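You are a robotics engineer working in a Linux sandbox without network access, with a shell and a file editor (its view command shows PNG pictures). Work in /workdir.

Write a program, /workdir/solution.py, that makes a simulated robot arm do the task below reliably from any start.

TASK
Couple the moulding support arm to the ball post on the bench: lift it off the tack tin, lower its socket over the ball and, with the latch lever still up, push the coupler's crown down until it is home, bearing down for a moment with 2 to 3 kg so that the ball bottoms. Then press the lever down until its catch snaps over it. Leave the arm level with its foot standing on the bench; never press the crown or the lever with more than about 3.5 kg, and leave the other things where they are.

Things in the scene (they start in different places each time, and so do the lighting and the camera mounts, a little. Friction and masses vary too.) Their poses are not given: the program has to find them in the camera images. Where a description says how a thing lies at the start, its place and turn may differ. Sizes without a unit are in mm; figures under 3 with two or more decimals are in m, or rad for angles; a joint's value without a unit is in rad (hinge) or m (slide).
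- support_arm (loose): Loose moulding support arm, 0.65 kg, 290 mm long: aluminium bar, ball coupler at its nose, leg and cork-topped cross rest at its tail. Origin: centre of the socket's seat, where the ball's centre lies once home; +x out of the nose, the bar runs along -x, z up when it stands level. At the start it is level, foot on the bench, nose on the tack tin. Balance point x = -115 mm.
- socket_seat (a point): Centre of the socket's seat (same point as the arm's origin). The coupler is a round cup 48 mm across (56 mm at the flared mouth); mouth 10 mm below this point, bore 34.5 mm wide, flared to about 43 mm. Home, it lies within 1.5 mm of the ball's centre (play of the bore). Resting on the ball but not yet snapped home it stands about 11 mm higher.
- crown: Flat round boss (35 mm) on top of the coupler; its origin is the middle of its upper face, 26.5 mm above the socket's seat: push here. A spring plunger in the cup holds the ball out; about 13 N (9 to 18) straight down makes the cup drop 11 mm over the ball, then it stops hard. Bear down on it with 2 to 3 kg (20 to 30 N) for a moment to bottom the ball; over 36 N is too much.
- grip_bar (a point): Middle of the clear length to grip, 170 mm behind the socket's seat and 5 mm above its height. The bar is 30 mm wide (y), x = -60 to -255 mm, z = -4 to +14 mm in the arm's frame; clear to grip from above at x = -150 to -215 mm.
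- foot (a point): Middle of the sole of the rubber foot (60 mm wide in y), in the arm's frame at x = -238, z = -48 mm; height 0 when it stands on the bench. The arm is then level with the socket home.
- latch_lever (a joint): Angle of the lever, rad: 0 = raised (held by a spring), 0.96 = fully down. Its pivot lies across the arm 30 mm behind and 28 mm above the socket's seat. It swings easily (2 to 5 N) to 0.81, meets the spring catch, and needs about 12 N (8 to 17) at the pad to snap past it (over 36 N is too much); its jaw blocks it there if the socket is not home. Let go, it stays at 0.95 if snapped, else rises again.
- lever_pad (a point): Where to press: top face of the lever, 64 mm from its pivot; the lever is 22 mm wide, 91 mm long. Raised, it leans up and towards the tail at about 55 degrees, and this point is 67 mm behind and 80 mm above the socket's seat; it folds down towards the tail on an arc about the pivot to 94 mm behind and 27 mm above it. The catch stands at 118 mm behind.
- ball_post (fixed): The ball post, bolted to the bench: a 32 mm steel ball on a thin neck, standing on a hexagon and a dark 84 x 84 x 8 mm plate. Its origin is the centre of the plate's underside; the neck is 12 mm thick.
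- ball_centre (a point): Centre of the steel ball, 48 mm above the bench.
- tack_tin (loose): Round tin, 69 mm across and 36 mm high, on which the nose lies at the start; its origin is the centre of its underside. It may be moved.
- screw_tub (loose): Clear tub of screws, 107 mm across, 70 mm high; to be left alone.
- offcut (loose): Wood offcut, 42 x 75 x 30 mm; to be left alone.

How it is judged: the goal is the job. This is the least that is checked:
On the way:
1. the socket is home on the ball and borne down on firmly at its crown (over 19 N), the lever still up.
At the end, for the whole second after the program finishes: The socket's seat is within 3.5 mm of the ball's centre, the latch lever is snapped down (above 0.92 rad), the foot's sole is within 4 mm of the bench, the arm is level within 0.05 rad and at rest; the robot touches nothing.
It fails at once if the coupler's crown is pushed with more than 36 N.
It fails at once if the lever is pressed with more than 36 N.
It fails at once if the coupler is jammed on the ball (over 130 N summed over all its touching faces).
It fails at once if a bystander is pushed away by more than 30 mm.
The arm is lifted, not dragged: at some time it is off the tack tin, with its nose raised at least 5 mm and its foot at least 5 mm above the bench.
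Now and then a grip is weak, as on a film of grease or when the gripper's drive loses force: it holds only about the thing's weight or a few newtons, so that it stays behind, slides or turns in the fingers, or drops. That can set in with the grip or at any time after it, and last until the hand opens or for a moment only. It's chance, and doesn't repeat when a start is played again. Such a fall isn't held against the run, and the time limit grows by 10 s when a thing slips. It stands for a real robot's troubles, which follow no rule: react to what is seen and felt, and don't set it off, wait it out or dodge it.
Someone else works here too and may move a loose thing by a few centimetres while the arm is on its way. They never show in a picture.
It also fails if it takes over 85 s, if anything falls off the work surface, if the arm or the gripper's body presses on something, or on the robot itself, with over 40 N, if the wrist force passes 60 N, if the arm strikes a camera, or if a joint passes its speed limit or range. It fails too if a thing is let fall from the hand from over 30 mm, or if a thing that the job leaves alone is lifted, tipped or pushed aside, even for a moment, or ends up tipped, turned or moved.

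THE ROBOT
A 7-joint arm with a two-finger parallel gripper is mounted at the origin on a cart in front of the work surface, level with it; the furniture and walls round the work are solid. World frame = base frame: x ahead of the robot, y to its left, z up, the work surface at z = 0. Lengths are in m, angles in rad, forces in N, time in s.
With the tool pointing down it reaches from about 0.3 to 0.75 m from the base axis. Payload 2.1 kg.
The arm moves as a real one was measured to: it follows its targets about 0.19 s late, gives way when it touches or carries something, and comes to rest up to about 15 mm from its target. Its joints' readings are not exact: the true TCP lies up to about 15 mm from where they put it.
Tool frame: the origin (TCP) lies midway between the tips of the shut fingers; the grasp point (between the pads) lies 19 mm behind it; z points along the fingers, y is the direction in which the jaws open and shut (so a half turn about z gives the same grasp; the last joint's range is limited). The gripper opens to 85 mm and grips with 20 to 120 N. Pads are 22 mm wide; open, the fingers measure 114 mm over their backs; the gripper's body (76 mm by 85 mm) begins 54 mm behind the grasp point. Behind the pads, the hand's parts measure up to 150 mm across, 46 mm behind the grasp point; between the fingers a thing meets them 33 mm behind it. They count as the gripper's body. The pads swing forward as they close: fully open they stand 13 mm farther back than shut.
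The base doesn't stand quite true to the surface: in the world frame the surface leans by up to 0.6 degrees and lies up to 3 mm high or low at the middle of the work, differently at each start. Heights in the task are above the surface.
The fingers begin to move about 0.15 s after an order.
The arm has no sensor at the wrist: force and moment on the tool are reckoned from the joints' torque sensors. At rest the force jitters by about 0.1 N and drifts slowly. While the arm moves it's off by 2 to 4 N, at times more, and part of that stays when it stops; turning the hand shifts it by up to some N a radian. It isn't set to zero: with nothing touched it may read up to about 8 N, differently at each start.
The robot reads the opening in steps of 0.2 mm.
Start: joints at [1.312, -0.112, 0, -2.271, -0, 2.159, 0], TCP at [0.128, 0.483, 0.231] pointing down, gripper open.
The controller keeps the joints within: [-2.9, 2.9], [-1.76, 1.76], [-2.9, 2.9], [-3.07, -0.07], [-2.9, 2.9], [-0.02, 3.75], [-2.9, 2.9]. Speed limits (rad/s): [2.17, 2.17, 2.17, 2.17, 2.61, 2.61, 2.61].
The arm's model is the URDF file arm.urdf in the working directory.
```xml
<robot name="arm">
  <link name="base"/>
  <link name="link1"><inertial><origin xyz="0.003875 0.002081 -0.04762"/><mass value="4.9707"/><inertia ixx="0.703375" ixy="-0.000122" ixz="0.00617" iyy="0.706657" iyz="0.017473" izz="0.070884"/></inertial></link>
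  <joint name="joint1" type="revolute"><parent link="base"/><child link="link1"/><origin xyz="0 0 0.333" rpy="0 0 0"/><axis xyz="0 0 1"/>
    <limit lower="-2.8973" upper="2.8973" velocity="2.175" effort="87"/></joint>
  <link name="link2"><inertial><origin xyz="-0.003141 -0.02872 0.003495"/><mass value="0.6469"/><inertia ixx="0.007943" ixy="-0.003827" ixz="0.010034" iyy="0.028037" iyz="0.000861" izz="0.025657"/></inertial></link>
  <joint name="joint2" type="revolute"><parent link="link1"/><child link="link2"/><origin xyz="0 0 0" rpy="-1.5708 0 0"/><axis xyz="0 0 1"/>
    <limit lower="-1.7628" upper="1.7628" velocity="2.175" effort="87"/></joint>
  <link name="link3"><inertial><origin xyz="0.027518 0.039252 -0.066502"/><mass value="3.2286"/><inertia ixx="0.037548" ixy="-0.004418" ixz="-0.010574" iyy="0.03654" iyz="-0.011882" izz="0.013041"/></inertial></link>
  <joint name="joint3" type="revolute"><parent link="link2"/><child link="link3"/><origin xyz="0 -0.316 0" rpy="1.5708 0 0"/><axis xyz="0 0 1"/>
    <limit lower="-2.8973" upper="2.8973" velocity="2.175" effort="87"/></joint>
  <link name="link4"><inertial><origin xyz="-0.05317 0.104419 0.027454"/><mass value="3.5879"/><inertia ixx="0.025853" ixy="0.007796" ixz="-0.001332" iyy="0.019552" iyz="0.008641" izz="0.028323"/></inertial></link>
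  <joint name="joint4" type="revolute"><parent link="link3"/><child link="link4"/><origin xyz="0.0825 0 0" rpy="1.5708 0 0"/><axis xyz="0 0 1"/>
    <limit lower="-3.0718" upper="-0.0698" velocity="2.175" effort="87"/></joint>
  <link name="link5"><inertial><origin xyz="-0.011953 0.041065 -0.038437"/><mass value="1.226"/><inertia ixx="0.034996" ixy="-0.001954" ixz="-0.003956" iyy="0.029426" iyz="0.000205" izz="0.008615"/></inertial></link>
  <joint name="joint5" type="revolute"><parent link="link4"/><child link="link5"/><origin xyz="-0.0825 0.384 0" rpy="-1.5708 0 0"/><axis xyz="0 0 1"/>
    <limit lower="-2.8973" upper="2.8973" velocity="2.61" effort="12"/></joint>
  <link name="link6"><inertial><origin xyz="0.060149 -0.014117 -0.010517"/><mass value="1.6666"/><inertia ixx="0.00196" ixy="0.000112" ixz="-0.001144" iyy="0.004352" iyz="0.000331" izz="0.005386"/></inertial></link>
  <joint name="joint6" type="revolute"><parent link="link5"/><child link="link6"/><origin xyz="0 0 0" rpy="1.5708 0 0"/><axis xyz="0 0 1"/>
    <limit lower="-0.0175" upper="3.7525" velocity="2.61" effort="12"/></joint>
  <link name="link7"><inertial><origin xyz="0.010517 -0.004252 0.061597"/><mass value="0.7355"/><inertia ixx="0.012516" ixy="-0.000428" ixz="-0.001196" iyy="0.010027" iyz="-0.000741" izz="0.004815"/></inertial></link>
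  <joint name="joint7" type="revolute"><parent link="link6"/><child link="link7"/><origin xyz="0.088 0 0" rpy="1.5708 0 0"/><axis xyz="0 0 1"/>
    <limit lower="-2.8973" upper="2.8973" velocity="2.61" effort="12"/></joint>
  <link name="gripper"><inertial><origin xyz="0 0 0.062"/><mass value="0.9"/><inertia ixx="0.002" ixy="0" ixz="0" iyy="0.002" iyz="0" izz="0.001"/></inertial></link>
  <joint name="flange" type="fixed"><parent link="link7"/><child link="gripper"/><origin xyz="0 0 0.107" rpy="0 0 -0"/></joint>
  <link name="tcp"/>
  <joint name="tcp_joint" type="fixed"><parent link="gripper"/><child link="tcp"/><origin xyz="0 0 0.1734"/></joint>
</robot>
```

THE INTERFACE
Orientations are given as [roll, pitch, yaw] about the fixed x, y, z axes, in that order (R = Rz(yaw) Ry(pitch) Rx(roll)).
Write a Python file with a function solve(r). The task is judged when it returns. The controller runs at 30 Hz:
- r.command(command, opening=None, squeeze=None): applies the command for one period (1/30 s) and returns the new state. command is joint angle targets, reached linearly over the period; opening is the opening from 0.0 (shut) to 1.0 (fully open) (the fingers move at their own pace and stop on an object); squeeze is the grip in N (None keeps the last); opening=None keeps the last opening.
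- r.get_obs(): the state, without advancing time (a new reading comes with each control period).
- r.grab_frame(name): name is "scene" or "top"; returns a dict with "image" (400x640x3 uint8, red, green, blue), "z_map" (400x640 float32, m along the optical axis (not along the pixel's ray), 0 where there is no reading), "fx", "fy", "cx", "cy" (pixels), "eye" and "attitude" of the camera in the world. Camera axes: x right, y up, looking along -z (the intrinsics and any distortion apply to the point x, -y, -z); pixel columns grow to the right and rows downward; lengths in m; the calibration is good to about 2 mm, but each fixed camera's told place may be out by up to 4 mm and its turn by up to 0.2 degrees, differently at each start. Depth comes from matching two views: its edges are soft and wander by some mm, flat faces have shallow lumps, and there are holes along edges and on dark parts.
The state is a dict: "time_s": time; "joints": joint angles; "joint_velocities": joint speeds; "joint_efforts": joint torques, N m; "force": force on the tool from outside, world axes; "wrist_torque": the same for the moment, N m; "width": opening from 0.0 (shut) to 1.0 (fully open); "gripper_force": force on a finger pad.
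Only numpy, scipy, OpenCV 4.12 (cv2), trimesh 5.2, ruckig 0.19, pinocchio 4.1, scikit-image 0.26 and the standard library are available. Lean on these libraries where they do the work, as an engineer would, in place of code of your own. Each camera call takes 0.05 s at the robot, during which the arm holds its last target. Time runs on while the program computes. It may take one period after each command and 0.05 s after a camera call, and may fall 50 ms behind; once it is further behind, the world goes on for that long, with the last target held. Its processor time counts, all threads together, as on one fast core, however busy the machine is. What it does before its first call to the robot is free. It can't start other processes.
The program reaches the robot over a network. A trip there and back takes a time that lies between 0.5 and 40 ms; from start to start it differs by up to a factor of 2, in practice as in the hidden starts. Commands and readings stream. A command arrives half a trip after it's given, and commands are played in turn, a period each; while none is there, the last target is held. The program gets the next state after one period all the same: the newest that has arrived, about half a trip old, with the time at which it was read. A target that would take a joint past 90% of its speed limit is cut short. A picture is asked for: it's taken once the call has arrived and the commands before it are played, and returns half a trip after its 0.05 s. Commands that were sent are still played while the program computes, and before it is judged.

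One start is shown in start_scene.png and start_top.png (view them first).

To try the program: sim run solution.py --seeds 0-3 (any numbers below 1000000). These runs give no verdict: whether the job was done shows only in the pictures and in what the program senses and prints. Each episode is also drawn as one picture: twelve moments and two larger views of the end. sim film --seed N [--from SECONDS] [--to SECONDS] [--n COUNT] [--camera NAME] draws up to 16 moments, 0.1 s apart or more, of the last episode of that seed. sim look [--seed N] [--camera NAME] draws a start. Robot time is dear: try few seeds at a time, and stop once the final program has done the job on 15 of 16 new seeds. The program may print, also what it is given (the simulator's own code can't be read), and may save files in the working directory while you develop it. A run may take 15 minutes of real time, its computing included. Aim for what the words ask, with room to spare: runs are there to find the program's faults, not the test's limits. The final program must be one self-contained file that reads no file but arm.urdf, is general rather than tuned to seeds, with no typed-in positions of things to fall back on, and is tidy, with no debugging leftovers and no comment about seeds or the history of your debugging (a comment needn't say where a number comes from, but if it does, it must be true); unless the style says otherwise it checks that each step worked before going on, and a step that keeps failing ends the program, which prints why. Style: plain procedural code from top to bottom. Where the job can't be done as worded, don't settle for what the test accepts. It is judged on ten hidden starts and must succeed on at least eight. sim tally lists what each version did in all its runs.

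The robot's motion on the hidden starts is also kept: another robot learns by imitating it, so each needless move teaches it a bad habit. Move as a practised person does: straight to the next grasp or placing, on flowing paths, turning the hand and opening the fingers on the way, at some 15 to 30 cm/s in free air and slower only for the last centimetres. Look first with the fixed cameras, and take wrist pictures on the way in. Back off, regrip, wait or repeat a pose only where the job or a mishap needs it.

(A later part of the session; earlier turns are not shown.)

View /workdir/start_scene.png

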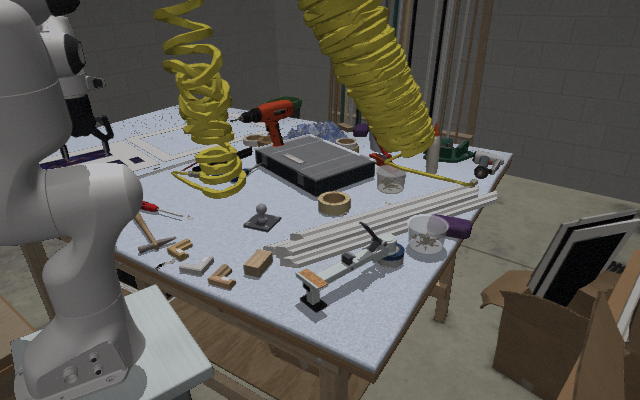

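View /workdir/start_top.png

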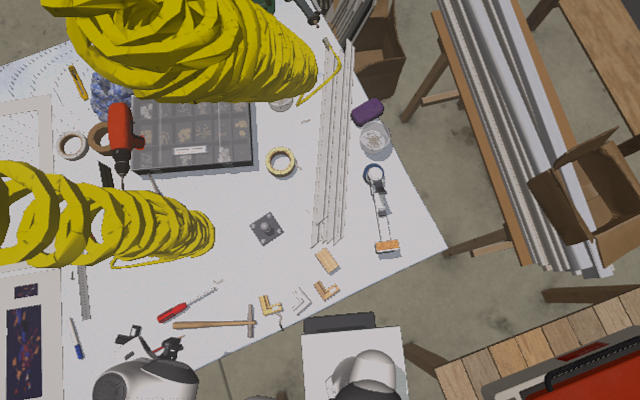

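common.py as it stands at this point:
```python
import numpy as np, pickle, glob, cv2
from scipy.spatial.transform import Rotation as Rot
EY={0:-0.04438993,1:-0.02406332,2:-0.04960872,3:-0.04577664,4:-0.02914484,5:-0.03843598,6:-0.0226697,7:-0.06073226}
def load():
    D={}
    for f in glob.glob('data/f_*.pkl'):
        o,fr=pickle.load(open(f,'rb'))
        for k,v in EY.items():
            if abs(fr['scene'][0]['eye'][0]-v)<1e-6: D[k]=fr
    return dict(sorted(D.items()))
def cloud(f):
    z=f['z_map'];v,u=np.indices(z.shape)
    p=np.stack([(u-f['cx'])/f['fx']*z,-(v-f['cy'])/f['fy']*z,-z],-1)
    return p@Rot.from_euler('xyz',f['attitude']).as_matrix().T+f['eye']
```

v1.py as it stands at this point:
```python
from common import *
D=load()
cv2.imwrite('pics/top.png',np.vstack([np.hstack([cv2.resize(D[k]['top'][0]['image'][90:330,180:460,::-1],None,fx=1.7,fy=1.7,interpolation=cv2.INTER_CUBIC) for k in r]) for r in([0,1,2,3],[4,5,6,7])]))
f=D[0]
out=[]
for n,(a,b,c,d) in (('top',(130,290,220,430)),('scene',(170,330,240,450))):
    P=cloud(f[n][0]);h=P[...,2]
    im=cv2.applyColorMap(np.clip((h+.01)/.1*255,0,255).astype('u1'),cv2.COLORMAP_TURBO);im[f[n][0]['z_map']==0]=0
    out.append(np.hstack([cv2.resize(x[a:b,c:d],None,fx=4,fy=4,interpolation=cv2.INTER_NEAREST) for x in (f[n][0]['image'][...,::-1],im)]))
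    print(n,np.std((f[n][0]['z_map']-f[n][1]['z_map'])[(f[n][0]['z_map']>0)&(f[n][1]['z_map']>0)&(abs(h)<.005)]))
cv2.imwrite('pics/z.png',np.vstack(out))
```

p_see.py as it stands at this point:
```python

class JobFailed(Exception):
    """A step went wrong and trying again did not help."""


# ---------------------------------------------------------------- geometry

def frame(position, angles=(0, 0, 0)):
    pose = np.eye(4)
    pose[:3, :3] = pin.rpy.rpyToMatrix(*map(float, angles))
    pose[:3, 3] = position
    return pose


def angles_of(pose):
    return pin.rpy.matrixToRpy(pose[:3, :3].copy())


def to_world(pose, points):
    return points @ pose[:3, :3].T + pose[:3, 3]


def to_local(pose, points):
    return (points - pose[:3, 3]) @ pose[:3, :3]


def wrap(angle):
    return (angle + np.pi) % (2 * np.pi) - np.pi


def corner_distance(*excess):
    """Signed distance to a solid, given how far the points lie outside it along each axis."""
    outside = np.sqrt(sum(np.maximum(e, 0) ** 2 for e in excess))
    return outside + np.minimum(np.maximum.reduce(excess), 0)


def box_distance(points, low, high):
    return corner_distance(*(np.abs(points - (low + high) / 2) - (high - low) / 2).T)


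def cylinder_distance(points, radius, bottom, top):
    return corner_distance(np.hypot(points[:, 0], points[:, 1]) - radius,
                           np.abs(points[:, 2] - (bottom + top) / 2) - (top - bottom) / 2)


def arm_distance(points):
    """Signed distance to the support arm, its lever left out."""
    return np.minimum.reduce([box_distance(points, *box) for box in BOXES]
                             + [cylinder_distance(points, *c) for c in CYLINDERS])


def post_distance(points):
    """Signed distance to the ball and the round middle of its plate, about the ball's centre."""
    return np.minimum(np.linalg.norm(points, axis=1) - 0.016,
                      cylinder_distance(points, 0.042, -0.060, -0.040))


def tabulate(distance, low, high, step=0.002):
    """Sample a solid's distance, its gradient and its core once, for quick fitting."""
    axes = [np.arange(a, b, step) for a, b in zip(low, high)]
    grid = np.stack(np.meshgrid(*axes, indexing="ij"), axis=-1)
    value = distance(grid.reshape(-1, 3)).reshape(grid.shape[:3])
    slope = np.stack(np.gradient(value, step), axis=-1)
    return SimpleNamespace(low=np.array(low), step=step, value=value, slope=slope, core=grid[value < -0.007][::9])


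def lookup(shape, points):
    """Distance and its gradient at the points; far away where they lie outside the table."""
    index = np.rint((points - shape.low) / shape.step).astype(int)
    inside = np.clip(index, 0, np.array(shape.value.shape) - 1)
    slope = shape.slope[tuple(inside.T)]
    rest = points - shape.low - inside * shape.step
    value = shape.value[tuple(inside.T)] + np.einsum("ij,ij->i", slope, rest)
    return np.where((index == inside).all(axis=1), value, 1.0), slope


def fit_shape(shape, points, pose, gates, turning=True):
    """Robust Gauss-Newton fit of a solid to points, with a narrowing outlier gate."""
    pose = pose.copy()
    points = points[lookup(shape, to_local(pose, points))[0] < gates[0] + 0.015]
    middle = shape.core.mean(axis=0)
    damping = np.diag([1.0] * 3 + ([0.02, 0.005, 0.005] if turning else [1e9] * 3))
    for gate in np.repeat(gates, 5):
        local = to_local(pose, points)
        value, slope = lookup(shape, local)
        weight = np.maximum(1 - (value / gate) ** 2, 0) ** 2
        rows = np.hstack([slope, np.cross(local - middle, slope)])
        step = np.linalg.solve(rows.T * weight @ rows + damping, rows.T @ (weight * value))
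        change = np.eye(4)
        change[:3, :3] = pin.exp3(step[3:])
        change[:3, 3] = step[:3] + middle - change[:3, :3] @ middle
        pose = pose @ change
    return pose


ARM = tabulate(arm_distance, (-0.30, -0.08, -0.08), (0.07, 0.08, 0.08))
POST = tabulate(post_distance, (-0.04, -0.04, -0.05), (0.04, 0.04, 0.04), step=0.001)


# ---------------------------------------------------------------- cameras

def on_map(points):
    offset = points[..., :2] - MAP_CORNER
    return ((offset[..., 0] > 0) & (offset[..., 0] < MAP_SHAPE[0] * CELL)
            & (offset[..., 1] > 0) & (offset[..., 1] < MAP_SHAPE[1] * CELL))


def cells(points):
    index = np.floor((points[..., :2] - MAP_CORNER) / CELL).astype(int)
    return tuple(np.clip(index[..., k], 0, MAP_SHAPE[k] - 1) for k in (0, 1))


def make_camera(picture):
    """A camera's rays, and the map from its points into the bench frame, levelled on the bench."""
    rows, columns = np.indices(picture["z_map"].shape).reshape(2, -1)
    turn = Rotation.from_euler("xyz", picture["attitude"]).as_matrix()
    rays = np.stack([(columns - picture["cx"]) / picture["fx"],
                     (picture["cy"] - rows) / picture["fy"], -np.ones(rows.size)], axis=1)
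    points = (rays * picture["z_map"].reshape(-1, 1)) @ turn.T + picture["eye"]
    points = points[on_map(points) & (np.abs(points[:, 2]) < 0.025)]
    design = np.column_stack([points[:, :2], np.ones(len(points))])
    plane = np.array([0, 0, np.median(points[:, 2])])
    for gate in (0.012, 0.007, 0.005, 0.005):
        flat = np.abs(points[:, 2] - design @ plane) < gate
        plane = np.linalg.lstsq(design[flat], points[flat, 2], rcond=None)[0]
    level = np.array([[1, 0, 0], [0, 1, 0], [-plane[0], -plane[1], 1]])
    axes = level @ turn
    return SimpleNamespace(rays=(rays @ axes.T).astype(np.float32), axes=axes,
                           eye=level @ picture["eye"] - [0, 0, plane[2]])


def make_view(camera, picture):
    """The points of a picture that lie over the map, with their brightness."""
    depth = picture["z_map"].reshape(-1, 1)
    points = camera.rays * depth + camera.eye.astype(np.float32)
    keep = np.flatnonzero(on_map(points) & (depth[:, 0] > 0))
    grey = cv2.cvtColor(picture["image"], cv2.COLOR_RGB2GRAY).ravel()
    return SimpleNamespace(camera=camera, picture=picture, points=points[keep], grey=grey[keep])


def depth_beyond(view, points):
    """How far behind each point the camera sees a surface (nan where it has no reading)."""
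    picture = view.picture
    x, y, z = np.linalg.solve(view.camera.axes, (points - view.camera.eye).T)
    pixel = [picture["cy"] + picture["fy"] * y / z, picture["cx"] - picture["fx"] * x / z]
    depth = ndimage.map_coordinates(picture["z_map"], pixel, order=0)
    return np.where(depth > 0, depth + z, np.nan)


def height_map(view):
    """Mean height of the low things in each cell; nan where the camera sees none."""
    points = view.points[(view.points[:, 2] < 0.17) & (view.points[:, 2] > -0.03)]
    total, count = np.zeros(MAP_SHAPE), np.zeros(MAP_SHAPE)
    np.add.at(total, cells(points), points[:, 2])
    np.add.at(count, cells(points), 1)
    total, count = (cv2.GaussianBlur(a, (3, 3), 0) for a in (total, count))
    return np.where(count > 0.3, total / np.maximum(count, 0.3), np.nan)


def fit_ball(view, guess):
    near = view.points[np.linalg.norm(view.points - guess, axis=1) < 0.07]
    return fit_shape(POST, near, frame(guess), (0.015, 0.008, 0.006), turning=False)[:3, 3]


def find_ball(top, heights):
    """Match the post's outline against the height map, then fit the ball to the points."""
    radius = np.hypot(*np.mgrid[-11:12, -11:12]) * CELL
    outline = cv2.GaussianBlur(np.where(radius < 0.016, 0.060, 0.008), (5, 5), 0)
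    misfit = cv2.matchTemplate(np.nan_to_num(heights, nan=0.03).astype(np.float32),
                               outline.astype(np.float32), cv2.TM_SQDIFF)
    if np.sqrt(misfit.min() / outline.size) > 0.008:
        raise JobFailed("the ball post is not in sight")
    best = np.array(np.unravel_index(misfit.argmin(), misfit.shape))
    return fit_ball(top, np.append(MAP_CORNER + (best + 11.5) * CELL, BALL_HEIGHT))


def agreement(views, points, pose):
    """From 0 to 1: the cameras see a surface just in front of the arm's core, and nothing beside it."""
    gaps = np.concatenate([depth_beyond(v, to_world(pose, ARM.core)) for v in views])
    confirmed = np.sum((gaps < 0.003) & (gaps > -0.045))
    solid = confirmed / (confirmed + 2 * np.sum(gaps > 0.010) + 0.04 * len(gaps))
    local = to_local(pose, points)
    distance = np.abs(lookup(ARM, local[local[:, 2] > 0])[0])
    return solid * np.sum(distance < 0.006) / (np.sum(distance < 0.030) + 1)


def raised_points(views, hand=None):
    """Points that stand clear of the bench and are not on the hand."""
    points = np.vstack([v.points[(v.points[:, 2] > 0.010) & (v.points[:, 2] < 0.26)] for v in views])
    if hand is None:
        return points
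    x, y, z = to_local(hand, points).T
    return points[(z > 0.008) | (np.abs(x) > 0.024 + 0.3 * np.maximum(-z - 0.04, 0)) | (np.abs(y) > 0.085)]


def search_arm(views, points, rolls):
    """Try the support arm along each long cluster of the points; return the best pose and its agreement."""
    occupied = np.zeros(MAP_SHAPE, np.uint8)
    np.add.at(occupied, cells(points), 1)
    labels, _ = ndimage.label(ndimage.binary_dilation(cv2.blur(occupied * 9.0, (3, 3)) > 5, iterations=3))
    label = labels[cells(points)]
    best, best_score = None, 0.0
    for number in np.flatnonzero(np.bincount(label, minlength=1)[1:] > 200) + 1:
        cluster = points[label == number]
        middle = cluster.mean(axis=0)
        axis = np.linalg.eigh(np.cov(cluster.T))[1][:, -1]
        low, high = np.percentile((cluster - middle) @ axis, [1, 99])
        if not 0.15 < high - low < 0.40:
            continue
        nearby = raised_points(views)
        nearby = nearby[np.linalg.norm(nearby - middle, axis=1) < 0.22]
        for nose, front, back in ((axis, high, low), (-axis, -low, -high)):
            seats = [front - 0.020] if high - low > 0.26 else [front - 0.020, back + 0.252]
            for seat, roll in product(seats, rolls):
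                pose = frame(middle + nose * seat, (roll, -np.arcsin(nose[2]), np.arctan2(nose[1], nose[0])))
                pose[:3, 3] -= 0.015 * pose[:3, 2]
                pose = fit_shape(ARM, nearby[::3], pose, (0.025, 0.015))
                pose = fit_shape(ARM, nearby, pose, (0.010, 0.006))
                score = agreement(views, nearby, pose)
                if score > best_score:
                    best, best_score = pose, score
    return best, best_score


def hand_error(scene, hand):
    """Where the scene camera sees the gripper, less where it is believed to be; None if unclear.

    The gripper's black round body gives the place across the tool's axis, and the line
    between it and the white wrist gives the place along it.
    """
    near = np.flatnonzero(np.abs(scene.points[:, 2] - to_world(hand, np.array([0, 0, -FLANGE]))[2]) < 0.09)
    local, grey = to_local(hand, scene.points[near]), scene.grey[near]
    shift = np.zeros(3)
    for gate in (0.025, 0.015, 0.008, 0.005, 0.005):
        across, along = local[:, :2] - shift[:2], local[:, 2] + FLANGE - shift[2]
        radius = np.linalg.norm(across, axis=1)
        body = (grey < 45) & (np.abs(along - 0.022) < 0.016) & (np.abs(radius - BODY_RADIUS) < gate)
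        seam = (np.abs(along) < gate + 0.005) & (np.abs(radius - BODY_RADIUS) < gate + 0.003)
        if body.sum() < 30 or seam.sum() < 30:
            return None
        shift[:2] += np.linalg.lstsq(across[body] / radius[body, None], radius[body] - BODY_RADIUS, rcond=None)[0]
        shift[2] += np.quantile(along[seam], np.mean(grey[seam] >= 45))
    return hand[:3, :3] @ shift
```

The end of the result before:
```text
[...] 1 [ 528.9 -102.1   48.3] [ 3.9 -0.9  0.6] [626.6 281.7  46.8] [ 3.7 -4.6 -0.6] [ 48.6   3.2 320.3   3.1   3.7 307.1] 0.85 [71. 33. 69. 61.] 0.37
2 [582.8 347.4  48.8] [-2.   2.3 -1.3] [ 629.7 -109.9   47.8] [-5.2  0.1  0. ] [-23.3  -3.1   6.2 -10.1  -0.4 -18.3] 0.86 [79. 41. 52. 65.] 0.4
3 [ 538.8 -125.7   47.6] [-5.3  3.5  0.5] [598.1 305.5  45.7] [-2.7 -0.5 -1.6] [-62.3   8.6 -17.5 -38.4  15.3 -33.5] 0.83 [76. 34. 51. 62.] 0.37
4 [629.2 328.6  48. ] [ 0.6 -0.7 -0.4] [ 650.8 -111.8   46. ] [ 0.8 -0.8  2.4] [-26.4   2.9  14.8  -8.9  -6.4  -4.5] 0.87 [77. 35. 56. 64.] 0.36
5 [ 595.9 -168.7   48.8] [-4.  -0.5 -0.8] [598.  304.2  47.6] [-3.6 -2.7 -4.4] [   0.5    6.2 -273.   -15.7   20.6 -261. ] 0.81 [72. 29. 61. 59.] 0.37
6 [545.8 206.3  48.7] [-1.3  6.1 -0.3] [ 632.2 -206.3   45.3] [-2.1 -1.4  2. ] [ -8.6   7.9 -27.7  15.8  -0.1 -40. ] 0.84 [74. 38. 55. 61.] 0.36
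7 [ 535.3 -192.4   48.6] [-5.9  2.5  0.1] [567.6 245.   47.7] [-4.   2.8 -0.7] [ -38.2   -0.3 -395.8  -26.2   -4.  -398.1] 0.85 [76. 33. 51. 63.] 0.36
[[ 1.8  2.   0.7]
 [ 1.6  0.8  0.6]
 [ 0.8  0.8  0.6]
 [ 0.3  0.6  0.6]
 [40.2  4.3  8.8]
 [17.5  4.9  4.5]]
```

```bash
cd /workdir; cat > t2.py <<'E'
from common import *
FLANGE=.1734;BODY_RADIUS=.0375
exec(open('p_head.py').read()+open('p_see.py').read())
np.set_printoptions(suppress=True,linewidth=160,precision=1)
D=load();rows=[]
def proj(v,P):
    p=v.picture;x,y,z=np.linalg.solve(v.camera.axes,(P-v.camera.eye).T);return np.c_[p['cx']-p['fx']*x/z,p['cy']+p['fy']*y/z]
for k in D:
  cams={n:make_camera(D[k][n][0]) for n in D[k]}
  V={n:[make_view(cams[n],f) for f in D[k][n]] for n in cams}
  b=find_ball(V['top'][0],height_map(V['top'][0]));row=[]
  for n in V:
    bb=np.mean([fit_ball(v,b) for v in V[n]],0);v=V[n][0]
    c=proj(v,bb[None])[0];S=10
    Mx=np.array([[S,0,110-S*c[0]],[0,S,110-S*c[1]]]);im=cv2.warpAffine(np.mean([w.picture['image'] for w in V[n]],0).astype('u1')[...,::-1],Mx,(220,220),flags=cv2.INTER_CUBIC)
    d=-np.linalg.solve(v.camera.axes,bb-v.camera.eye)[2];cv2.circle(im,(110,110),int(S*.016*v.picture['fx']/d),(0,0,255),1);row.append(im)
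  rows.append(np.vstack(row))
cv2.imwrite('pics/z.png',np.hstack(rows))
E
OMP_NUM_THREADS=1 python t2.py
```

View /workdir/pics/z.png

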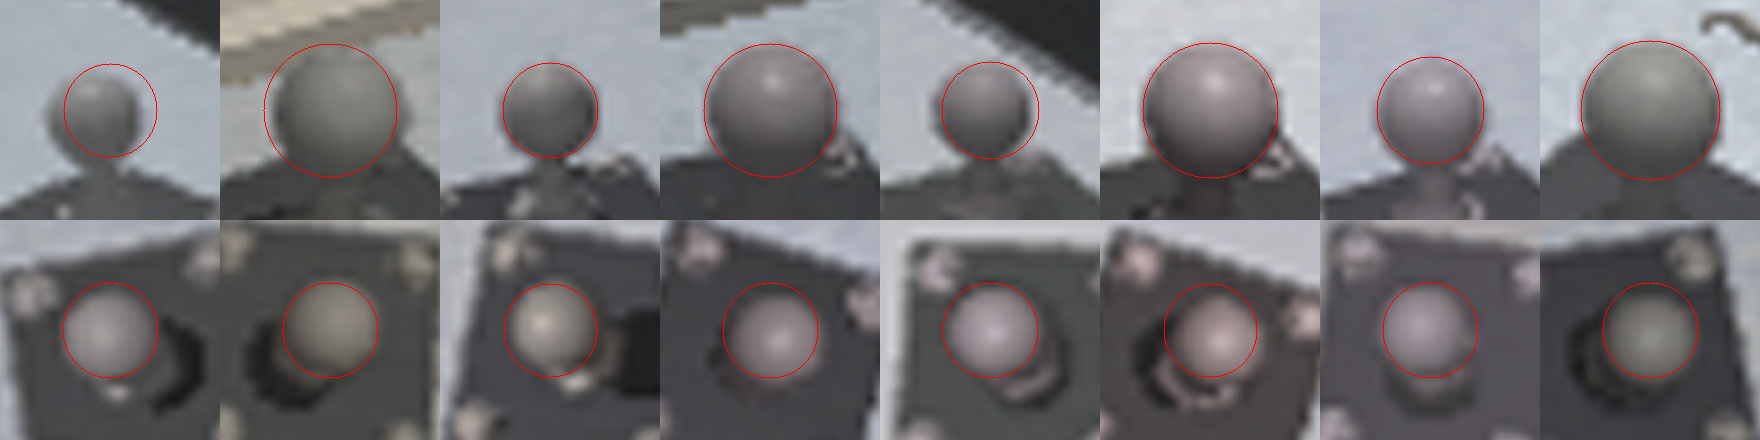

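```bash
cd /workdir; cat >> p_head.py <<'E'
# The gripper.
FLANGE = 0.1734           # from the TCP back to the flange
BODY_RADIUS = 0.0375
PAD_DEPTH = 0.019         # from the TCP back to the grasp point
PAD_HALF_WIDTH = 0.011
STROKE = 0.085
OPEN = 0.85
SQUEEZE = 110.0

# The robot yields like springs in its joints and at its flange, with dampers and dry friction.
JOINT_SPRING = np.diag([40.0, 30, 50, 25, 35, 25, 10])
JOINT_DAMPER = np.diag([4.0, 6, 5, 5, 3, 2, 1])
FLANGE_SPRING = np.diag([450.0] * 3 + [16.0] * 3)
FLANGE_DAMPER = np.diag([40.0] * 3 + [2.0] * 3)
FRICTION = np.array([0.8, 0.9, 0.45, 0.8, 0.85, 0.7, 0.35])

PERIOD = 1 / 30
FAST, NEAR, SLOW = 0.27, 0.14, 0.05   # m/s
CROWN_FORCE, LEVER_FORCE = 25.0, 24.0
TRIES = 4

MODEL = pin.buildModelFromUrdf("arm.urdf")
DATA = MODEL.createData()
TCP, GRIPPER, FOREARM = (MODEL.getFrameId(name) for name in ("tcp", "gripper", "link5"))
UPRIGHT = np.diag([1.0, -1.0, -1.0, 1.0])   # the hand frame is the tool frame with z up
E
python - <<'E'
s=open('/workdir/p_see.py').read()
s=s.replace("points[(z > 0.008) | (np.abs(x) > 0.024 + 0.3 * np.maximum(-z - 0.04, 0))","points[(z < -0.008) | (np.abs(x) > 0.024 + 0.3 * np.maximum(z - 0.04, 0))")
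s=s.replace("np.array([0, 0, -FLANGE])","np.array([0, 0, FLANGE])")
s=s.replace("local[:, 2] + FLANGE - shift[2]","local[:, 2] - FLANGE - shift[2]").replace("np.abs(along - 0.022)","np.abs(along + 0.022)").replace("np.mean(grey[seam] >= 45)","np.mean(grey[seam] < 45)")
open('/workdir/p_see.py','w').write(s)
E
cat > p_move.py <<'E'

def look(s, *names):
    return [make_view(s.cameras[name], s.r.grab_frame(name)) for name in names]


def measure_hand(s, scene):
    """Correct the offset between the joints' readings and the scene camera."""
    error = hand_error(scene, hand_now(s))
    if error is not None and np.linalg.norm(s.offset + error) < 0.03:
        s.offset = s.offset + error


# ---------------------------------------------------------------- motion

def forward(joints):
    pin.framesForwardKinematics(MODEL, DATA, joints)
    return DATA.oMf[TCP].homogeneous @ UPRIGHT


def pose_error(goal, actual):
    return np.append(goal[:3, 3] - actual[:3, 3], pin.log3(goal[:3, :3] @ actual[:3, :3].T))


def jacobian(joints, link):
    return pin.computeFrameJacobian(MODEL, DATA, joints, link, pin.LOCAL_WORLD_ALIGNED).copy()


def inverse(pose, joints, rounds=3):
    joints, free = joints.copy(), [0, 1, 3, 4, 5, 6]
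    joints[2] = pose[6]
    goal = frame(pose[:3], pose[3:6])
    for _ in range(rounds):
        rows = jacobian(joints, TCP)[:, free]
        step = np.linalg.solve(rows.T @ rows + 1e-5 * np.eye(6), rows.T @ pose_error(goal, forward(joints)))
        joints[free] += np.clip(step, -0.3, 0.3)
        joints = np.clip(joints, MODEL.lowerPositionLimit + 0.06, MODEL.upperPositionLimit - 0.06)
    return joints


def hand_pose(hand, swivel):
    """The seven numbers of a hand frame, its yaw counted from its bearing as the last joint needs."""
    roll, pitch, yaw = angles_of(hand)
    bearing = np.arctan2(hand[1, 3], hand[0, 3])
    return np.array([*hand[:3, 3], roll, pitch, bearing + wrap(yaw - bearing), swivel])


def raised(pose, height):
    return pose + [0, 0, height, 0, 0, 0, 0]


def hand_now(s):
    """The hand frame as the joints read, in the bench frame."""
    return frame(s.offset) @ forward(s.state["joints"])


def pose_now(s):
    """The hand pose last aimed at, in the bench frame."""
    return s.aim + np.append(s.offset, np.zeros(4))


def step(s, pose):
    """One period towards a hand pose, with the robot's lag, friction and give made up for.

    s.load is the weight carried at s.balance and s.push the force to bear down with. The
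    remaining error is integrated into a wrench along the axes that s.trimmed marks.
    """
    s.aim = pose - np.append(s.offset, np.zeros(4))
    joints = inverse(s.aim, s.history[-1])
    speed = (joints - s.history[-1]) / PERIOD
    s.history = s.history[1:] + [joints]
    at_tcp, at_flange = jacobian(joints, TCP), jacobian(joints, GRIPPER)
    give = np.linalg.inv(JOINT_SPRING + at_flange.T @ FLANGE_SPRING @ at_flange)
    error = pose_error(forward(s.history[0]), forward(s.state["joints"]))
    gain = 3.0 / (1 + (np.linalg.norm(at_tcp[:3] @ speed) / 0.08) ** 2)
    s.trim += gain * PERIOD * s.trimmed * np.linalg.solve(at_tcp @ give @ at_tcp.T, s.trimmed * error)
    s.trim = np.clip(s.trim, [-8] * 3 + [-1.5] * 3, [8] * 3 + [1.5] * 3)
    lift = np.array([0, 0, s.load])
    wrench = s.trim + np.append(lift - [0, 0, s.push], np.cross(forward(joints)[:3, :3] @ s.balance, lift))
    s.sliding += 0.4 * (np.tanh(speed / 0.02) - s.sliding)
    torque = (at_tcp.T @ wrench + FRICTION * s.sliding
              + (JOINT_DAMPER + at_flange.T @ FLANGE_DAMPER @ at_flange) @ speed)
    target = np.clip(joints + give @ torque, MODEL.lowerPositionLimit + 0.02, MODEL.upperPositionLimit - 0.02)
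    s.state = s.r.command(target, s.opening, SQUEEZE)
    s.force += 0.5 * (s.state["force"] - s.force)


def stay(s, seconds):
    for _ in range(round(seconds / PERIOD)):
        step(s, pose_now(s))


def route(s, legs, rounding=0.35):
    """Hand poses, one a period, along (pose, speed) legs with the corners and ends rounded off."""
    poses, times = [pose_now(s)], [0.0]
    for pose, speed in legs:
        change = pose - poses[-1]
        times.append(times[-1] + max(np.linalg.norm(change[:3]) / speed, np.abs(change[3:]).max() / 1.1, 1e-3))
        poses.append(pose)
    window = np.hanning(round(rounding / PERIOD) + 2)[1:-1]
    clock = np.arange(1 - len(window), times[-1] / PERIOD + len(window)) * PERIOD
    return np.column_stack([np.convolve(np.interp(clock, times, values), window / window.sum(), "valid")
                            for values in np.transpose(poses)])[1:]


def follow(s, legs, limit=18.0, rounding=0.35):
    """Move along the legs; stop and return False if something resists with more than the limit."""
    before = s.force.copy()
    for pose in route(s, legs, rounding):
        step(s, pose)
        if np.linalg.norm(s.force - before) > limit:
            return False
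    return True


def set_fingers(s, opening):
    """Open the fingers, and wait until they are clear of what they held."""
    clear = min(s.state["width"] + 0.12, opening - 0.03)
    s.opening = opening
    for _ in range(30):
        stay(s, PERIOD)
        if s.state["width"] >= clear:
            return


def relax(s):
    """Forget the loads and corrections that belonged to the last contact."""
    s.load, s.push, s.trimmed = 0.0, 0.0, np.ones(6)


# ---------------------------------------------------------------- planning

def survey(s):
    """First look: set up both cameras, find the ball and the support arm, and map the rest."""
    pictures = {name: [s.r.grab_frame(name) for _ in range(3)] for name in ("scene", "top")}
    s.cameras = {name: make_camera(taken[0]) for name, taken in pictures.items()}
    scenes, tops = ([make_view(s.cameras[name], p) for p in pictures[name]] for name in ("scene", "top"))
    guess = find_ball(tops[0], height_map(tops[0]))
    s.ball, from_top = (np.mean([fit_ball(v, guess) for v in views], axis=0) for views in (scenes, tops))
    s.cameras["top"].eye += s.ball - from_top   # both cameras now agree at the ball
    views = [scenes[-1], make_view(s.cameras["top"], pictures["top"][-1])]
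    points = raised_points(views[1:])
    arm, score = search_arm(views, points[points[:, 2] > BALL_HEIGHT + 0.004], [0.0])
    if score < 0.65:
        raise JobFailed("the support arm is not in sight")
    s.heights = np.full(MAP_SHAPE, np.nan)
    update_map(s, views[1], arm)
    points = np.vstack([v.points for v in views])
    low = points[(points[:, 2] > 0.008) & (points[:, 2] < 0.2)]
    s.fixtures = cKDTree(low[~near_arm(low, arm)])
    tall = points[(points[:, 2] > 0.18) & (points[:, 0] > hand_now(s)[0, 3] + 0.15)]
    s.overhead = cKDTree(tall[::3])
    return arm


def near_arm(points, arm):
    local = to_local(arm, points)
    return (lookup(ARM, local)[0] < 0.015) | (box_distance(local, np.array([-0.1, -0.03, 0]), np.array([0, 0.03, 0.12])) < 0)


def update_map(s, top, arm):
    """Enter what the top camera sees now, except for the support arm and what the robot hides."""
    heights = height_map(top)
    centres = MAP_CORNER + (np.moveaxis(np.indices(MAP_SHAPE), 0, -1) + 0.5) * CELL
    x, y = np.moveaxis(to_local(arm, np.dstack([centres, np.full(MAP_SHAPE, arm[2, 3])]))[..., :2], -1, 0)
    seen = ndimage.binary_erosion(np.isfinite(heights), iterations=1)
    s.heights[seen] = heights[seen]
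    s.heights[(np.abs(x + 0.15) < 0.12) & (np.abs(y) < 0.05) & ~(s.heights < 0.006)] = 0.0


def overhead_room(s, centres):
    """Distance to the hanging things; a few stray points do not count."""
    return s.overhead.query(centres, k=[6], distance_upper_bound=0.2)[0][..., 0].clip(max=0.2)


def choose_heading(s, yaw_now):
    """The heading on the ball that leaves most room for the foot, the bar and the hand."""
    heights = np.nan_to_num(s.heights, nan=1.0)
    foot_room = ndimage.distance_transform_edt(np.abs(cv2.medianBlur(heights.astype(np.float32), 3)) < 0.006) * CELL
    bar_room = ndimage.distance_transform_edt(~(s.heights > 0.028)) * CELL
    sole = FOOT + [[x, y, 0] for x in (-0.018, 0.018) for y in (-0.03, 0, 0.03)]
    body = np.array([[x, y, 0] for x in np.arange(-0.25, -0.06, 0.02) for y in (-0.015, 0.015)]
                    + [GRIP + [0, y, 0] for y in (-0.045, 0.045)])
    wrist = GRIP + [[0, 0, z] for z in (0.15, 0.25, 0.33)]
    yaws = np.arctan2(s.ball[1], s.ball[0]) + np.arange(-2.0, 2.0, 0.03)
    places = np.array([to_world(frame(s.ball, (0, 0, yaw)), np.vstack([sole, body, wrist])) for yaw in yaws])
    soles, bodies, wrists = np.split(places, np.cumsum([len(sole), len(body)]), axis=1)
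    room = np.minimum.reduce([foot_room[cells(soles)].min(axis=1), bar_room[cells(bodies)].min(axis=1),
                              (overhead_room(s, wrists).min(axis=1) - 0.06) / 2])
    best = np.argmax(np.minimum(room, 0.03) - 0.004 * np.abs(wrap(yaws - yaw_now)))
    if room[best] < CELL:
        raise JobFailed("there is no free place for the foot around the ball post")
    return yaws[best]


def choose_swivel(s, hands):
    """The least turn of the elbow that keeps the forearm's bulge away from the hanging things."""
    bulge = np.array([[0, 0.085, 0], [0, 0.08, -0.08], [0, -0.03, 0]])
    best, best_score = 0.0, -np.inf
    for swivel in (0.0, -0.2, 0.2, -0.4, 0.4, -0.6, 0.6, -0.8, 0.8):
        room = 0.10
        for hand in hands:
            forward(inverse(hand_pose(hand, swivel), s.history[-1], rounds=10))
            room = min(room, overhead_room(s, to_world(DATA.oMf[FOREARM].homogeneous, bulge)).min())
        if room >= 0.10:
            return swivel
        if room - 0.01 * abs(swivel) > best_score:
            best, best_score = swivel, room - 0.01 * abs(swivel)
    return best


def carry_height(s, arm, goal):
    """Height of the seat that takes the foot and the nose over all that lies on their way."""
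    heights = ndimage.maximum_filter(np.nan_to_num(s.heights), size=21)
    under_foot = heights[cells(np.linspace(to_world(arm, FOOT), to_world(goal, FOOT), 40))].max()
    return np.clip(under_foot + 0.02 - FOOT[2], BALL_HEIGHT + 0.05, BALL_HEIGHT + 0.085)

E
cat > p_task.py <<'E'

# ---------------------------------------------------------------- the job

def locate_arm(s, views, guess):
    """The support arm's pose: near the guess if it is still there, else wherever something new lies."""
    points = raised_points(views, hand_now(s))
    arm = fit_shape(ARM, points, guess, (0.015, 0.008, 0.006))
    if agreement(views, points, arm) > 0.7:
        return arm
    views = views if len(views) > 1 else views + look(s, "top")
    points = raised_points(views, hand_now(s))
    points = points[points[:, 2] < 0.17]
    fresh = points[np.isinf(s.fixtures.query(points, distance_upper_bound=0.008)[0])]
    for rolls in ([0.0], [-0.8, 0.8, -1.6, 1.6]):
        found, score = search_arm(views, fresh, rolls, hand_now(s))
        if score > agreement(views, points, arm):
            arm = found
        if agreement(views, points, arm) > 0.65:
            return arm
    return arm if agreement(views, points, arm) > 0.5 else None


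def grasp_for(arm):
    """The hand frame that holds the bar, and the support arm's pose in that frame."""
    roll, pitch, yaw = angles_of(arm)
    roll, pitch = (0.0 if abs(angle) < 0.08 else angle for angle in (roll, pitch))
    grip = to_world(arm, GRIP)
    turned = abs(wrap(yaw - np.arctan2(grip[1], grip[0]))) > 2.0
    hand = frame(grip, (roll, pitch, yaw)) @ frame([0, 0, -PAD_DEPTH], (0, 0, np.pi * turned))
    return hand, np.linalg.inv(hand) @ frame(grip, (roll, pitch, yaw)) @ frame(-GRIP)


def holding(s):
    return abs(s.state["width"] * STROKE - BAR_WIDTH) < 0.006


def pick(s, arm):
    """Go to the bar, look again from just above it, and grip it. Returns its pose and whether it is held."""
    s.opening = OPEN
    for _ in range(TRIES):
        hand, _ = grasp_for(arm)
        swivel = choose_swivel(s, [hand])
        above = hand_pose(hand @ frame([0, 0, 0.06]), swivel)
        start = pose_now(s)
        legs = [(above, NEAR)]
        if np.linalg.norm((above - start)[:2]) > 0.06:
            legs.insert(0, (raised(above, 0.05 if start[2] > 0.2 else 0.09), FAST))
        if np.linalg.norm((above - start)[:2]) > 0.2:
            via = (start + legs[0][0]) / 2
            via[:2] *= np.clip(np.hypot(*via[:2]), 0.38, 0.46) / np.hypot(*via[:2])
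            legs.insert(0, (via, FAST))
        if not follow(s, legs, rounding=0.5):
            raise JobFailed("the robot ran into something on its way to the support arm")
        stay(s, 0.07)
        views = look(s, "scene")
        measure_hand(s, views[0])
        arm = locate_arm(s, views, arm)
        if arm is None:
            raise JobFailed("the support arm is lost from sight")
        if abs(angles_of(arm)[0]) > 0.9:
            raise JobFailed("the support arm lies on its side")
        hand, s.held = grasp_for(arm)
        miss = np.linalg.norm(to_local(hand, hand_now(s)[:3, 3])[:2])
        if miss < 0.06:
            break
    else:
        raise JobFailed("the support arm does not stay put")
    legs = [(hand_pose(hand @ frame([0, 0, 0.042]), swivel), NEAR), (hand_pose(hand, swivel), 0.10)]
    if not follow(s, legs, limit=10.0):
        return arm, False
    s.opening, s.trimmed = 0.0, np.array([0, 0, 1.0, 1, 1, 0])
    stay(s, 0.07)
    update_map(s, look(s, "top")[0], arm)
    s.heading = choose_heading(s, angles_of(arm)[2])
    for _ in range(45):
        width = s.state["width"]
        stay(s, PERIOD)
        if width < 0.6 and abs(s.state["width"] - width) < 0.003:
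            break
    return arm, holding(s)


def hand_for(s, seat_height, pitch):
    """The hand pose that holds the socket's seat so high above the ball's centre."""
    goal = frame(s.ball + [0, 0, seat_height], (0, pitch, s.heading))
    return hand_pose(goal @ np.linalg.inv(s.held), s.swivel)


def measure_held(s):
    """See how the support arm sits in the hand. Returns its pose, or None if it is not there."""
    views = look(s, "scene", "top")
    measure_hand(s, views[0])
    hand = hand_now(s)
    points = raised_points(views, hand)
    arm = fit_shape(ARM, points, hand @ s.held, (0.015, 0.008, 0.006))
    score = agreement(views, points, arm)
    print("held", np.round((arm[:3, 3] - s.ball) * 1e3, 1), np.round(angles_of(arm), 3), score, np.round(s.offset * 1e3, 1), np.round(pose_error(arm, hand @ s.held) * 1e3, 1)) #DBG
    if score < 0.55 or not holding(s):
        return None
    seen = np.linalg.inv(hand) @ arm
    s.held = frame(seen[:3, 3], (0, angles_of(seen)[1], angles_of(s.held)[2]))
    return arm


def carry(s, arm):
    """Lift the support arm and bring its socket over the ball. Returns False if the grip gives way."""
    goal = frame(s.ball, (0, 0, s.heading))
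    s.swivel = choose_swivel(s, [goal @ frame(CROWN), goal @ frame([-0.08, 0, 0.03])])
    height = max(carry_height(s, arm, goal), arm[2, 3] + 0.03)
    start = pose_now(s)
    lift = max(height - arm[2, 3], height + FOOT[2] - to_world(arm, FOOT)[2])
    legs = [(raised(start, lift), NEAR), (hand_for(s, height - BALL_HEIGHT, NOSE_UP), FAST), (hand_for(s, HOVER, NOSE_UP), NEAR)]
    s.balance, s.trimmed = to_world(s.held, BALANCE), np.ones(6)
    before = s.force.copy()
    for pose in route(s, legs, rounding=0.5):
        s.load = min(s.load + WEIGHT / 6, WEIGHT)
        step(s, pose)
        if not holding(s) or np.linalg.norm(s.force - before + [0, 0, s.load]) > 12:
            return False
    stay(s, 0.1)
    return True


def lower_on_ball(s):
    """Centre the socket by sight and set it on the ball. Returns the support arm's pose, or None if it slipped."""
    for _ in range(TRIES):
        if measure_held(s) is None:
            return None
        legs = [(hand_for(s, HOVER - 0.008, NOSE_UP), 0.07), (hand_for(s, PLUNGER_TRAVEL - 0.004, NOSE_UP), SLOW)]
        for pose in route(s, legs):
            left = pose[2] - legs[-1][0][2]
            s.load = WEIGHT * np.clip(left / 0.006, 0, 1)
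            s.trimmed = np.ones(6) * (left > 0.012)
            step(s, pose)
        stay(s, 0.1)
        held = s.held
        arm = measure_held(s)
        if arm is None:
            return None
        miss = arm[:3, 3] - s.ball
        if np.linalg.norm(miss[:2]) < 0.0065 and miss[2] < PLUNGER_TRAVEL + 0.006:
            return arm
        print("The socket missed the ball; lifting it to try again.")
        s.held, s.load, s.trimmed = held, WEIGHT, np.ones(6)
        follow(s, [(hand_for(s, HOVER, NOSE_UP), NEAR)])
        stay(s, 0.15)
    raise JobFailed("the socket does not go over the ball")


def let_go(s):
    """After a mishap: put down what is still held, open the hand and rise. Returns where the support arm lies."""
    guess = hand_now(s) @ s.held
    if holding(s):
        s.trimmed = np.array([0, 0, 0, 1.0, 1, 1])
        down = pose_now(s)
        down[2] = BALL_HEIGHT + GRIP[2] - PAD_DEPTH
        follow(s, [(down, 0.08)], limit=9.0)
    relax(s)
    set_fingers(s, OPEN)
    up = pose_now(s)
    up[2] = max(up[2], 0.19)
    follow(s, [(up, FAST)])
    stay(s, 0.1)
    arm = locate_arm(s, look(s, "scene", "top"), guess)
    if arm is None:
        raise JobFailed("the support arm is lost from sight")
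    return arm


def fingertip_at(s, arm, point):
    """The hand pose, pointing down, that puts the fingertips on a point of the support arm."""
    return hand_pose(frame(to_world(arm, point), (0, 0, angles_of(arm)[2] + angles_of(s.held)[2])), s.swivel)


def on_lever(slope):
    """Where the fingertips are when their rear edge lies on the lever at this slope."""
    return PIVOT + 0.068 * np.array([-np.cos(slope), 0, np.sin(slope)]) + [PAD_HALF_WIDTH, 0, 0]


def bear_down(s, free, force, lowest, enough=-np.inf):
    """Press down with a force, counted from the reading 'free', for a moment.

    Returns the height reached, at once when it is below 'enough', or None if nothing bore the force above 'lowest'.
    """
    borne = 0.0
    for _ in range(90):
        felt, height = s.force[2] - free, hand_now(s)[2, 3]
        if height < lowest:
            break
        borne += PERIOD * (felt > force - 2.0)
        if borne > 0.35 or height < enough:
            print("press", felt, s.push, height) #DBG
            return height
        s.push = min(s.push + PERIOD * np.clip(5.0 * (force - felt), -30, 30), force + 10)
        stay(s, PERIOD)
    return None


def ease_off(s):
    while s.push > 0:
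        s.push = max(s.push - 5.0, 0.0)
        stay(s, PERIOD)
    relax(s)


def press_crown(s, arm):
    """Go over the raised lever to the crown and push the coupler home. Returns the crown's height as felt."""
    start = pose_now(s)
    over = BALL_HEIGHT + 0.135
    lever_tip = fingertip_at(s, arm, np.array([-0.085, 0, 0]))
    down = fingertip_at(s, arm, CROWN)
    legs = [(raised(start, over - 0.035 - start[2]), FAST), (raised(lever_tip, over + 0.008 - lever_tip[2]), FAST),
            (raised(down, 0.075), FAST), (raised(down, PLUNGER_TRAVEL + 0.014), NEAR), (raised(down, 0.002), SLOW)]
    free = []
    for pose in route(s, legs):
        if pose[2] > BALL_HEIGHT + 0.05:
            s.opening = 0.0
        if pose[2] > down[2] + PLUNGER_TRAVEL + 0.003:
            free.append(s.force[2])
        else:
            s.trimmed = np.array([1.0, 1, 0, 1, 1, 1])
        step(s, pose)
    height = bear_down(s, np.mean(free[-5:]), CROWN_FORCE, down[2] - 0.012)
    ease_off(s)
    return height if height is not None and height < down[2] + 0.007 else None


def press_lever(s, arm, crown_height):
    """Fold the lever along its arc, snap it past the catch and rise. Returns whether it stays down."""
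    start = pose_now(s)
    arm = frame([0, 0, crown_height - to_world(arm, CROWN)[2]]) @ arm
    arc = [fingertip_at(s, arm, on_lever(slope)) for slope in np.linspace(LEVER_RAISED, 0.08, 8)]
    ready = fingertip_at(s, arm, on_lever(LEVER_RAISED) + [0.018, 0, -0.004])
    legs = [(raised(start, 0.02), NEAR), (ready, 0.2)] + [(pose, 0.09) for pose in arc]
    free = s.force[2]
    for pose in route(s, legs, rounding=0.3):
        if np.linalg.norm((pose - ready)[:3]) < 0.015:
            free, s.trimmed = s.force[2], np.array([1.0, 1, 0, 1, 1, 1])
        step(s, pose)
    bear_down(s, free, LEVER_FORCE, crown_height - 0.012, enough=crown_height + 0.001)
    ease_off(s)
    follow(s, [(fingertip_at(s, arm, np.array([-0.05, 0, 0.135])), 0.2)], limit=np.inf)
    lever = to_world(arm, np.array([on_lever(LEVER_RAISED)]))
    views = look(s, "scene")
    points = to_local(arm, raised_points(views, hand_now(s)))
    standing = np.sum(box_distance(points, np.array([-0.11, -0.02, 0.052]), np.array([-0.045, 0.02, 0.11])) < 0)
    end = fit_shape(ARM, raised_points(views, hand_now(s)), arm, (0.015, 0.008, 0.006))
    print("end", standing, np.round((end[:3, 3] - s.ball) * 1e3, 1), np.round(angles_of(end), 3)) #DBG
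    return standing < 10


def couple(s):
    arm = survey(s)
    print("start", np.round(s.ball, 3), np.round(arm[:3, 3], 3), np.round(angles_of(arm), 3), s.r.get_obs()["time_s"]) #DBG
    for _ in range(TRIES):
        arm, gripped = pick(s, arm)
        print("pick", gripped, np.round(arm[:3, 3], 3), np.round(angles_of(arm), 3), np.round(s.offset * 1e3, 1), s.state["width"], s.heading, s.state["time_s"]) #DBG
        placed = lower_on_ball(s) if gripped and carry(s, arm) else None
        if placed is not None:
            break
        print("The grip did not hold; taking the support arm again.")
        arm = let_go(s)
    else:
        raise JobFailed("the support arm keeps slipping from the fingers")
    set_fingers(s, 0.65)
    relax(s)
    seat = np.append((placed[:2, 3] + s.ball[:2]) / 2, s.ball[2])
    arm = frame(seat, (0, 0, angles_of(placed)[2]))
    height = press_crown(s, arm)
    if height is None:
        raise JobFailed("the coupler does not go home")
    if not press_lever(s, arm, height):
        raise JobFailed("the lever does not stay down")
    print("The support arm is coupled and latched.")


def solve(r):
    state = r.get_obs()
    joints = np.array(state["joints"])
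    s = SimpleNamespace(r=r, state=state, force=np.array(state["force"]), history=[joints] * 4,
                        aim=hand_pose(forward(joints), joints[2]), offset=np.zeros(3), opening=OPEN,
                        trim=np.zeros(6), trimmed=np.ones(6), sliding=np.zeros(7),
                        load=0.0, push=0.0, balance=np.zeros(3), heading=0.0)
    try:
        couple(s)
    except JobFailed as reason:
        print("Stopped:", reason)
E
python - <<'E'
s=open('p_see.py').read()
s=s.replace("def search_arm(views, points, rolls):","def search_arm(views, points, rolls, hand=None):").replace("nearby = raised_points(views)","nearby = raised_points(views, hand)")
open('p_see.py','w').write(s)
s=open('p_head.py').read().replace("TRIES = 4","HOVER = 0.042             # seat above the ball's centre while it is sighted\nNOSE_UP = -0.03           # pitch at which the socket lands just before the foot\nTRIES = 4")
open('p_head.py','w').write(s)
E
cat > logger.py <<'E'

_solve=solve
def solve(r):
    import pickle,traceback
    class W:
        log=[];frames=[]
        def get_obs(self): return r.get_obs()
        def command(self,q,o=None,sq=None):
            import sys
            f=sys._getframe(1);S=f.f_locals['s'];names=[]
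            while f: names.append(f.f_code.co_name);f=f.f_back
            st=r.command(q,o,sq);self.log.append(dict(st,cmd=q,ref=S.history[-1],offset=S.offset,trim=S.trim.copy(),push=S.push,load=S.load,op=o,where=[n for n in names[1:5] if n not in('stay','follow','couple','solve')][:1]));return st
        def grab_frame(self,n):
            f=r.grab_frame(n);self.frames.append((n,len(self.log),f));return f
    w=W()
    try: _solve(w)
    except Exception: traceback.print_exc();print(traceback.format_exc())
    tag='%d'%abs(w.frames[0][2]['eye'][0]*1e6);print('log',tag)
    pickle.dump((w.log,w.frames),open('data/r_%s.pkl'%tag,'wb'))
E
cat > build.sh <<'E'
cat p_head.py p_see.py p_move.py p_task.py > full.py; cat full.py logger.py > dev.py; grep -v '#DBG' full.py > solution.py
E
sh build.sh; sim run dev.py --seeds 0-1
```

```text
seed 0: stopped at 12.88 s: the arm or the gripper's body pressed on something with over 40 N (arm wrist1 on air_hose_2_c0) (12.88 s, 0.29 s of it while the program computed)
  peaks (forces smoothed over 0.04 s; joint_speed as a share of its limit): {'wrist_N': 12.47, 'joint_speed': 0.6}
  printed:
    start [0.609 0.38  0.049] [ 0.641 -0.163  0.046] [-0.     0.009 -0.427] 0.6
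    pick True [ 0.64  -0.164  0.048] [ 0.002 -0.003 -0.428] [-4.5  4.1 -9.8] 0.3315456674473068 0.627667885122701 5.4333
    held [ 0.3 -7.3 33.9] [ 0.005 -0.012  0.617] 0.7880124938024295 [-4.9  0.6 -7.3] [-2.7  2.3 -3.5 -7.4  4.8  4.7]
    held [-0.6  2.5 17.1] [ 0.04  -0.071  0.65 ] 0.7951851043236839 [-8.2  1.9 -7.9] [ 4.6 -0.6  7.7 58.2  1.1 14.1]
    The socket missed the ball; lifting it to try again.
    held [ 6.  -2.9 48.2] [ 0.015 -0.044  0.627] 0.7625867866279357 [-5.3  1.5 -6.8] [ 2.1 -1.  -0.7 22.1  9.7 -1.1]
    held [-4.8  1.9  7.9] [ 0.059 -0.029  0.64 ] 0.7749961991763781 [-7.8  0.9 -6.7] [ 1.5  2.3  5.7 52.3 24.  14.2]
seed 1: ran (17.18 s, 0.28 s of it while the program computed)
  peaks (forces smoothed over 0.04 s; joint_speed as a share of its limit): {'wrist_N': 25.73, 'joint_speed': 0.47}
  printed:
    start [ 0.533 -0.103  0.049] [0.63  0.278 0.047] [0.002 0.003 0.317] 0.5917
    pick True [0.629 0.279 0.046] [-0.023 -0.001  0.312] [-5.1  2.5 -3.1] 0.3361826697892271 -0.4210869025380629 4.5583
    held [-2.   3.6 33.9] [ 0.016 -0.008 -0.413] 0.8303508378703416 [-2.9  3.1 -2.8] [-0.7  2.  -0.4 22.9  6.6  6. ]
    held [ 2.   1.6 12.3] [ 0.038 -0.052 -0.419] 0.8637703527152336 [-3.4  4.5 -2.2] [  0.9  -1.6   2.9  24.9 -32.1   5.1]
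    press 24.676829281567272 31.03931977732816 0.07690639081441929
    press 6.543124201226796 21.0 0.07719608385357345
    end 0 [ 1.6 -2.7 -1.7] [ 0.024  0.007 -0.438]
    The support arm is coupled and latched.
    log 24063
seed 0 drawn, picture: /workdir/pics/film_12_0.png
seed 1 drawn, picture: /workdir/pics/film_12_1.png
2 run
```

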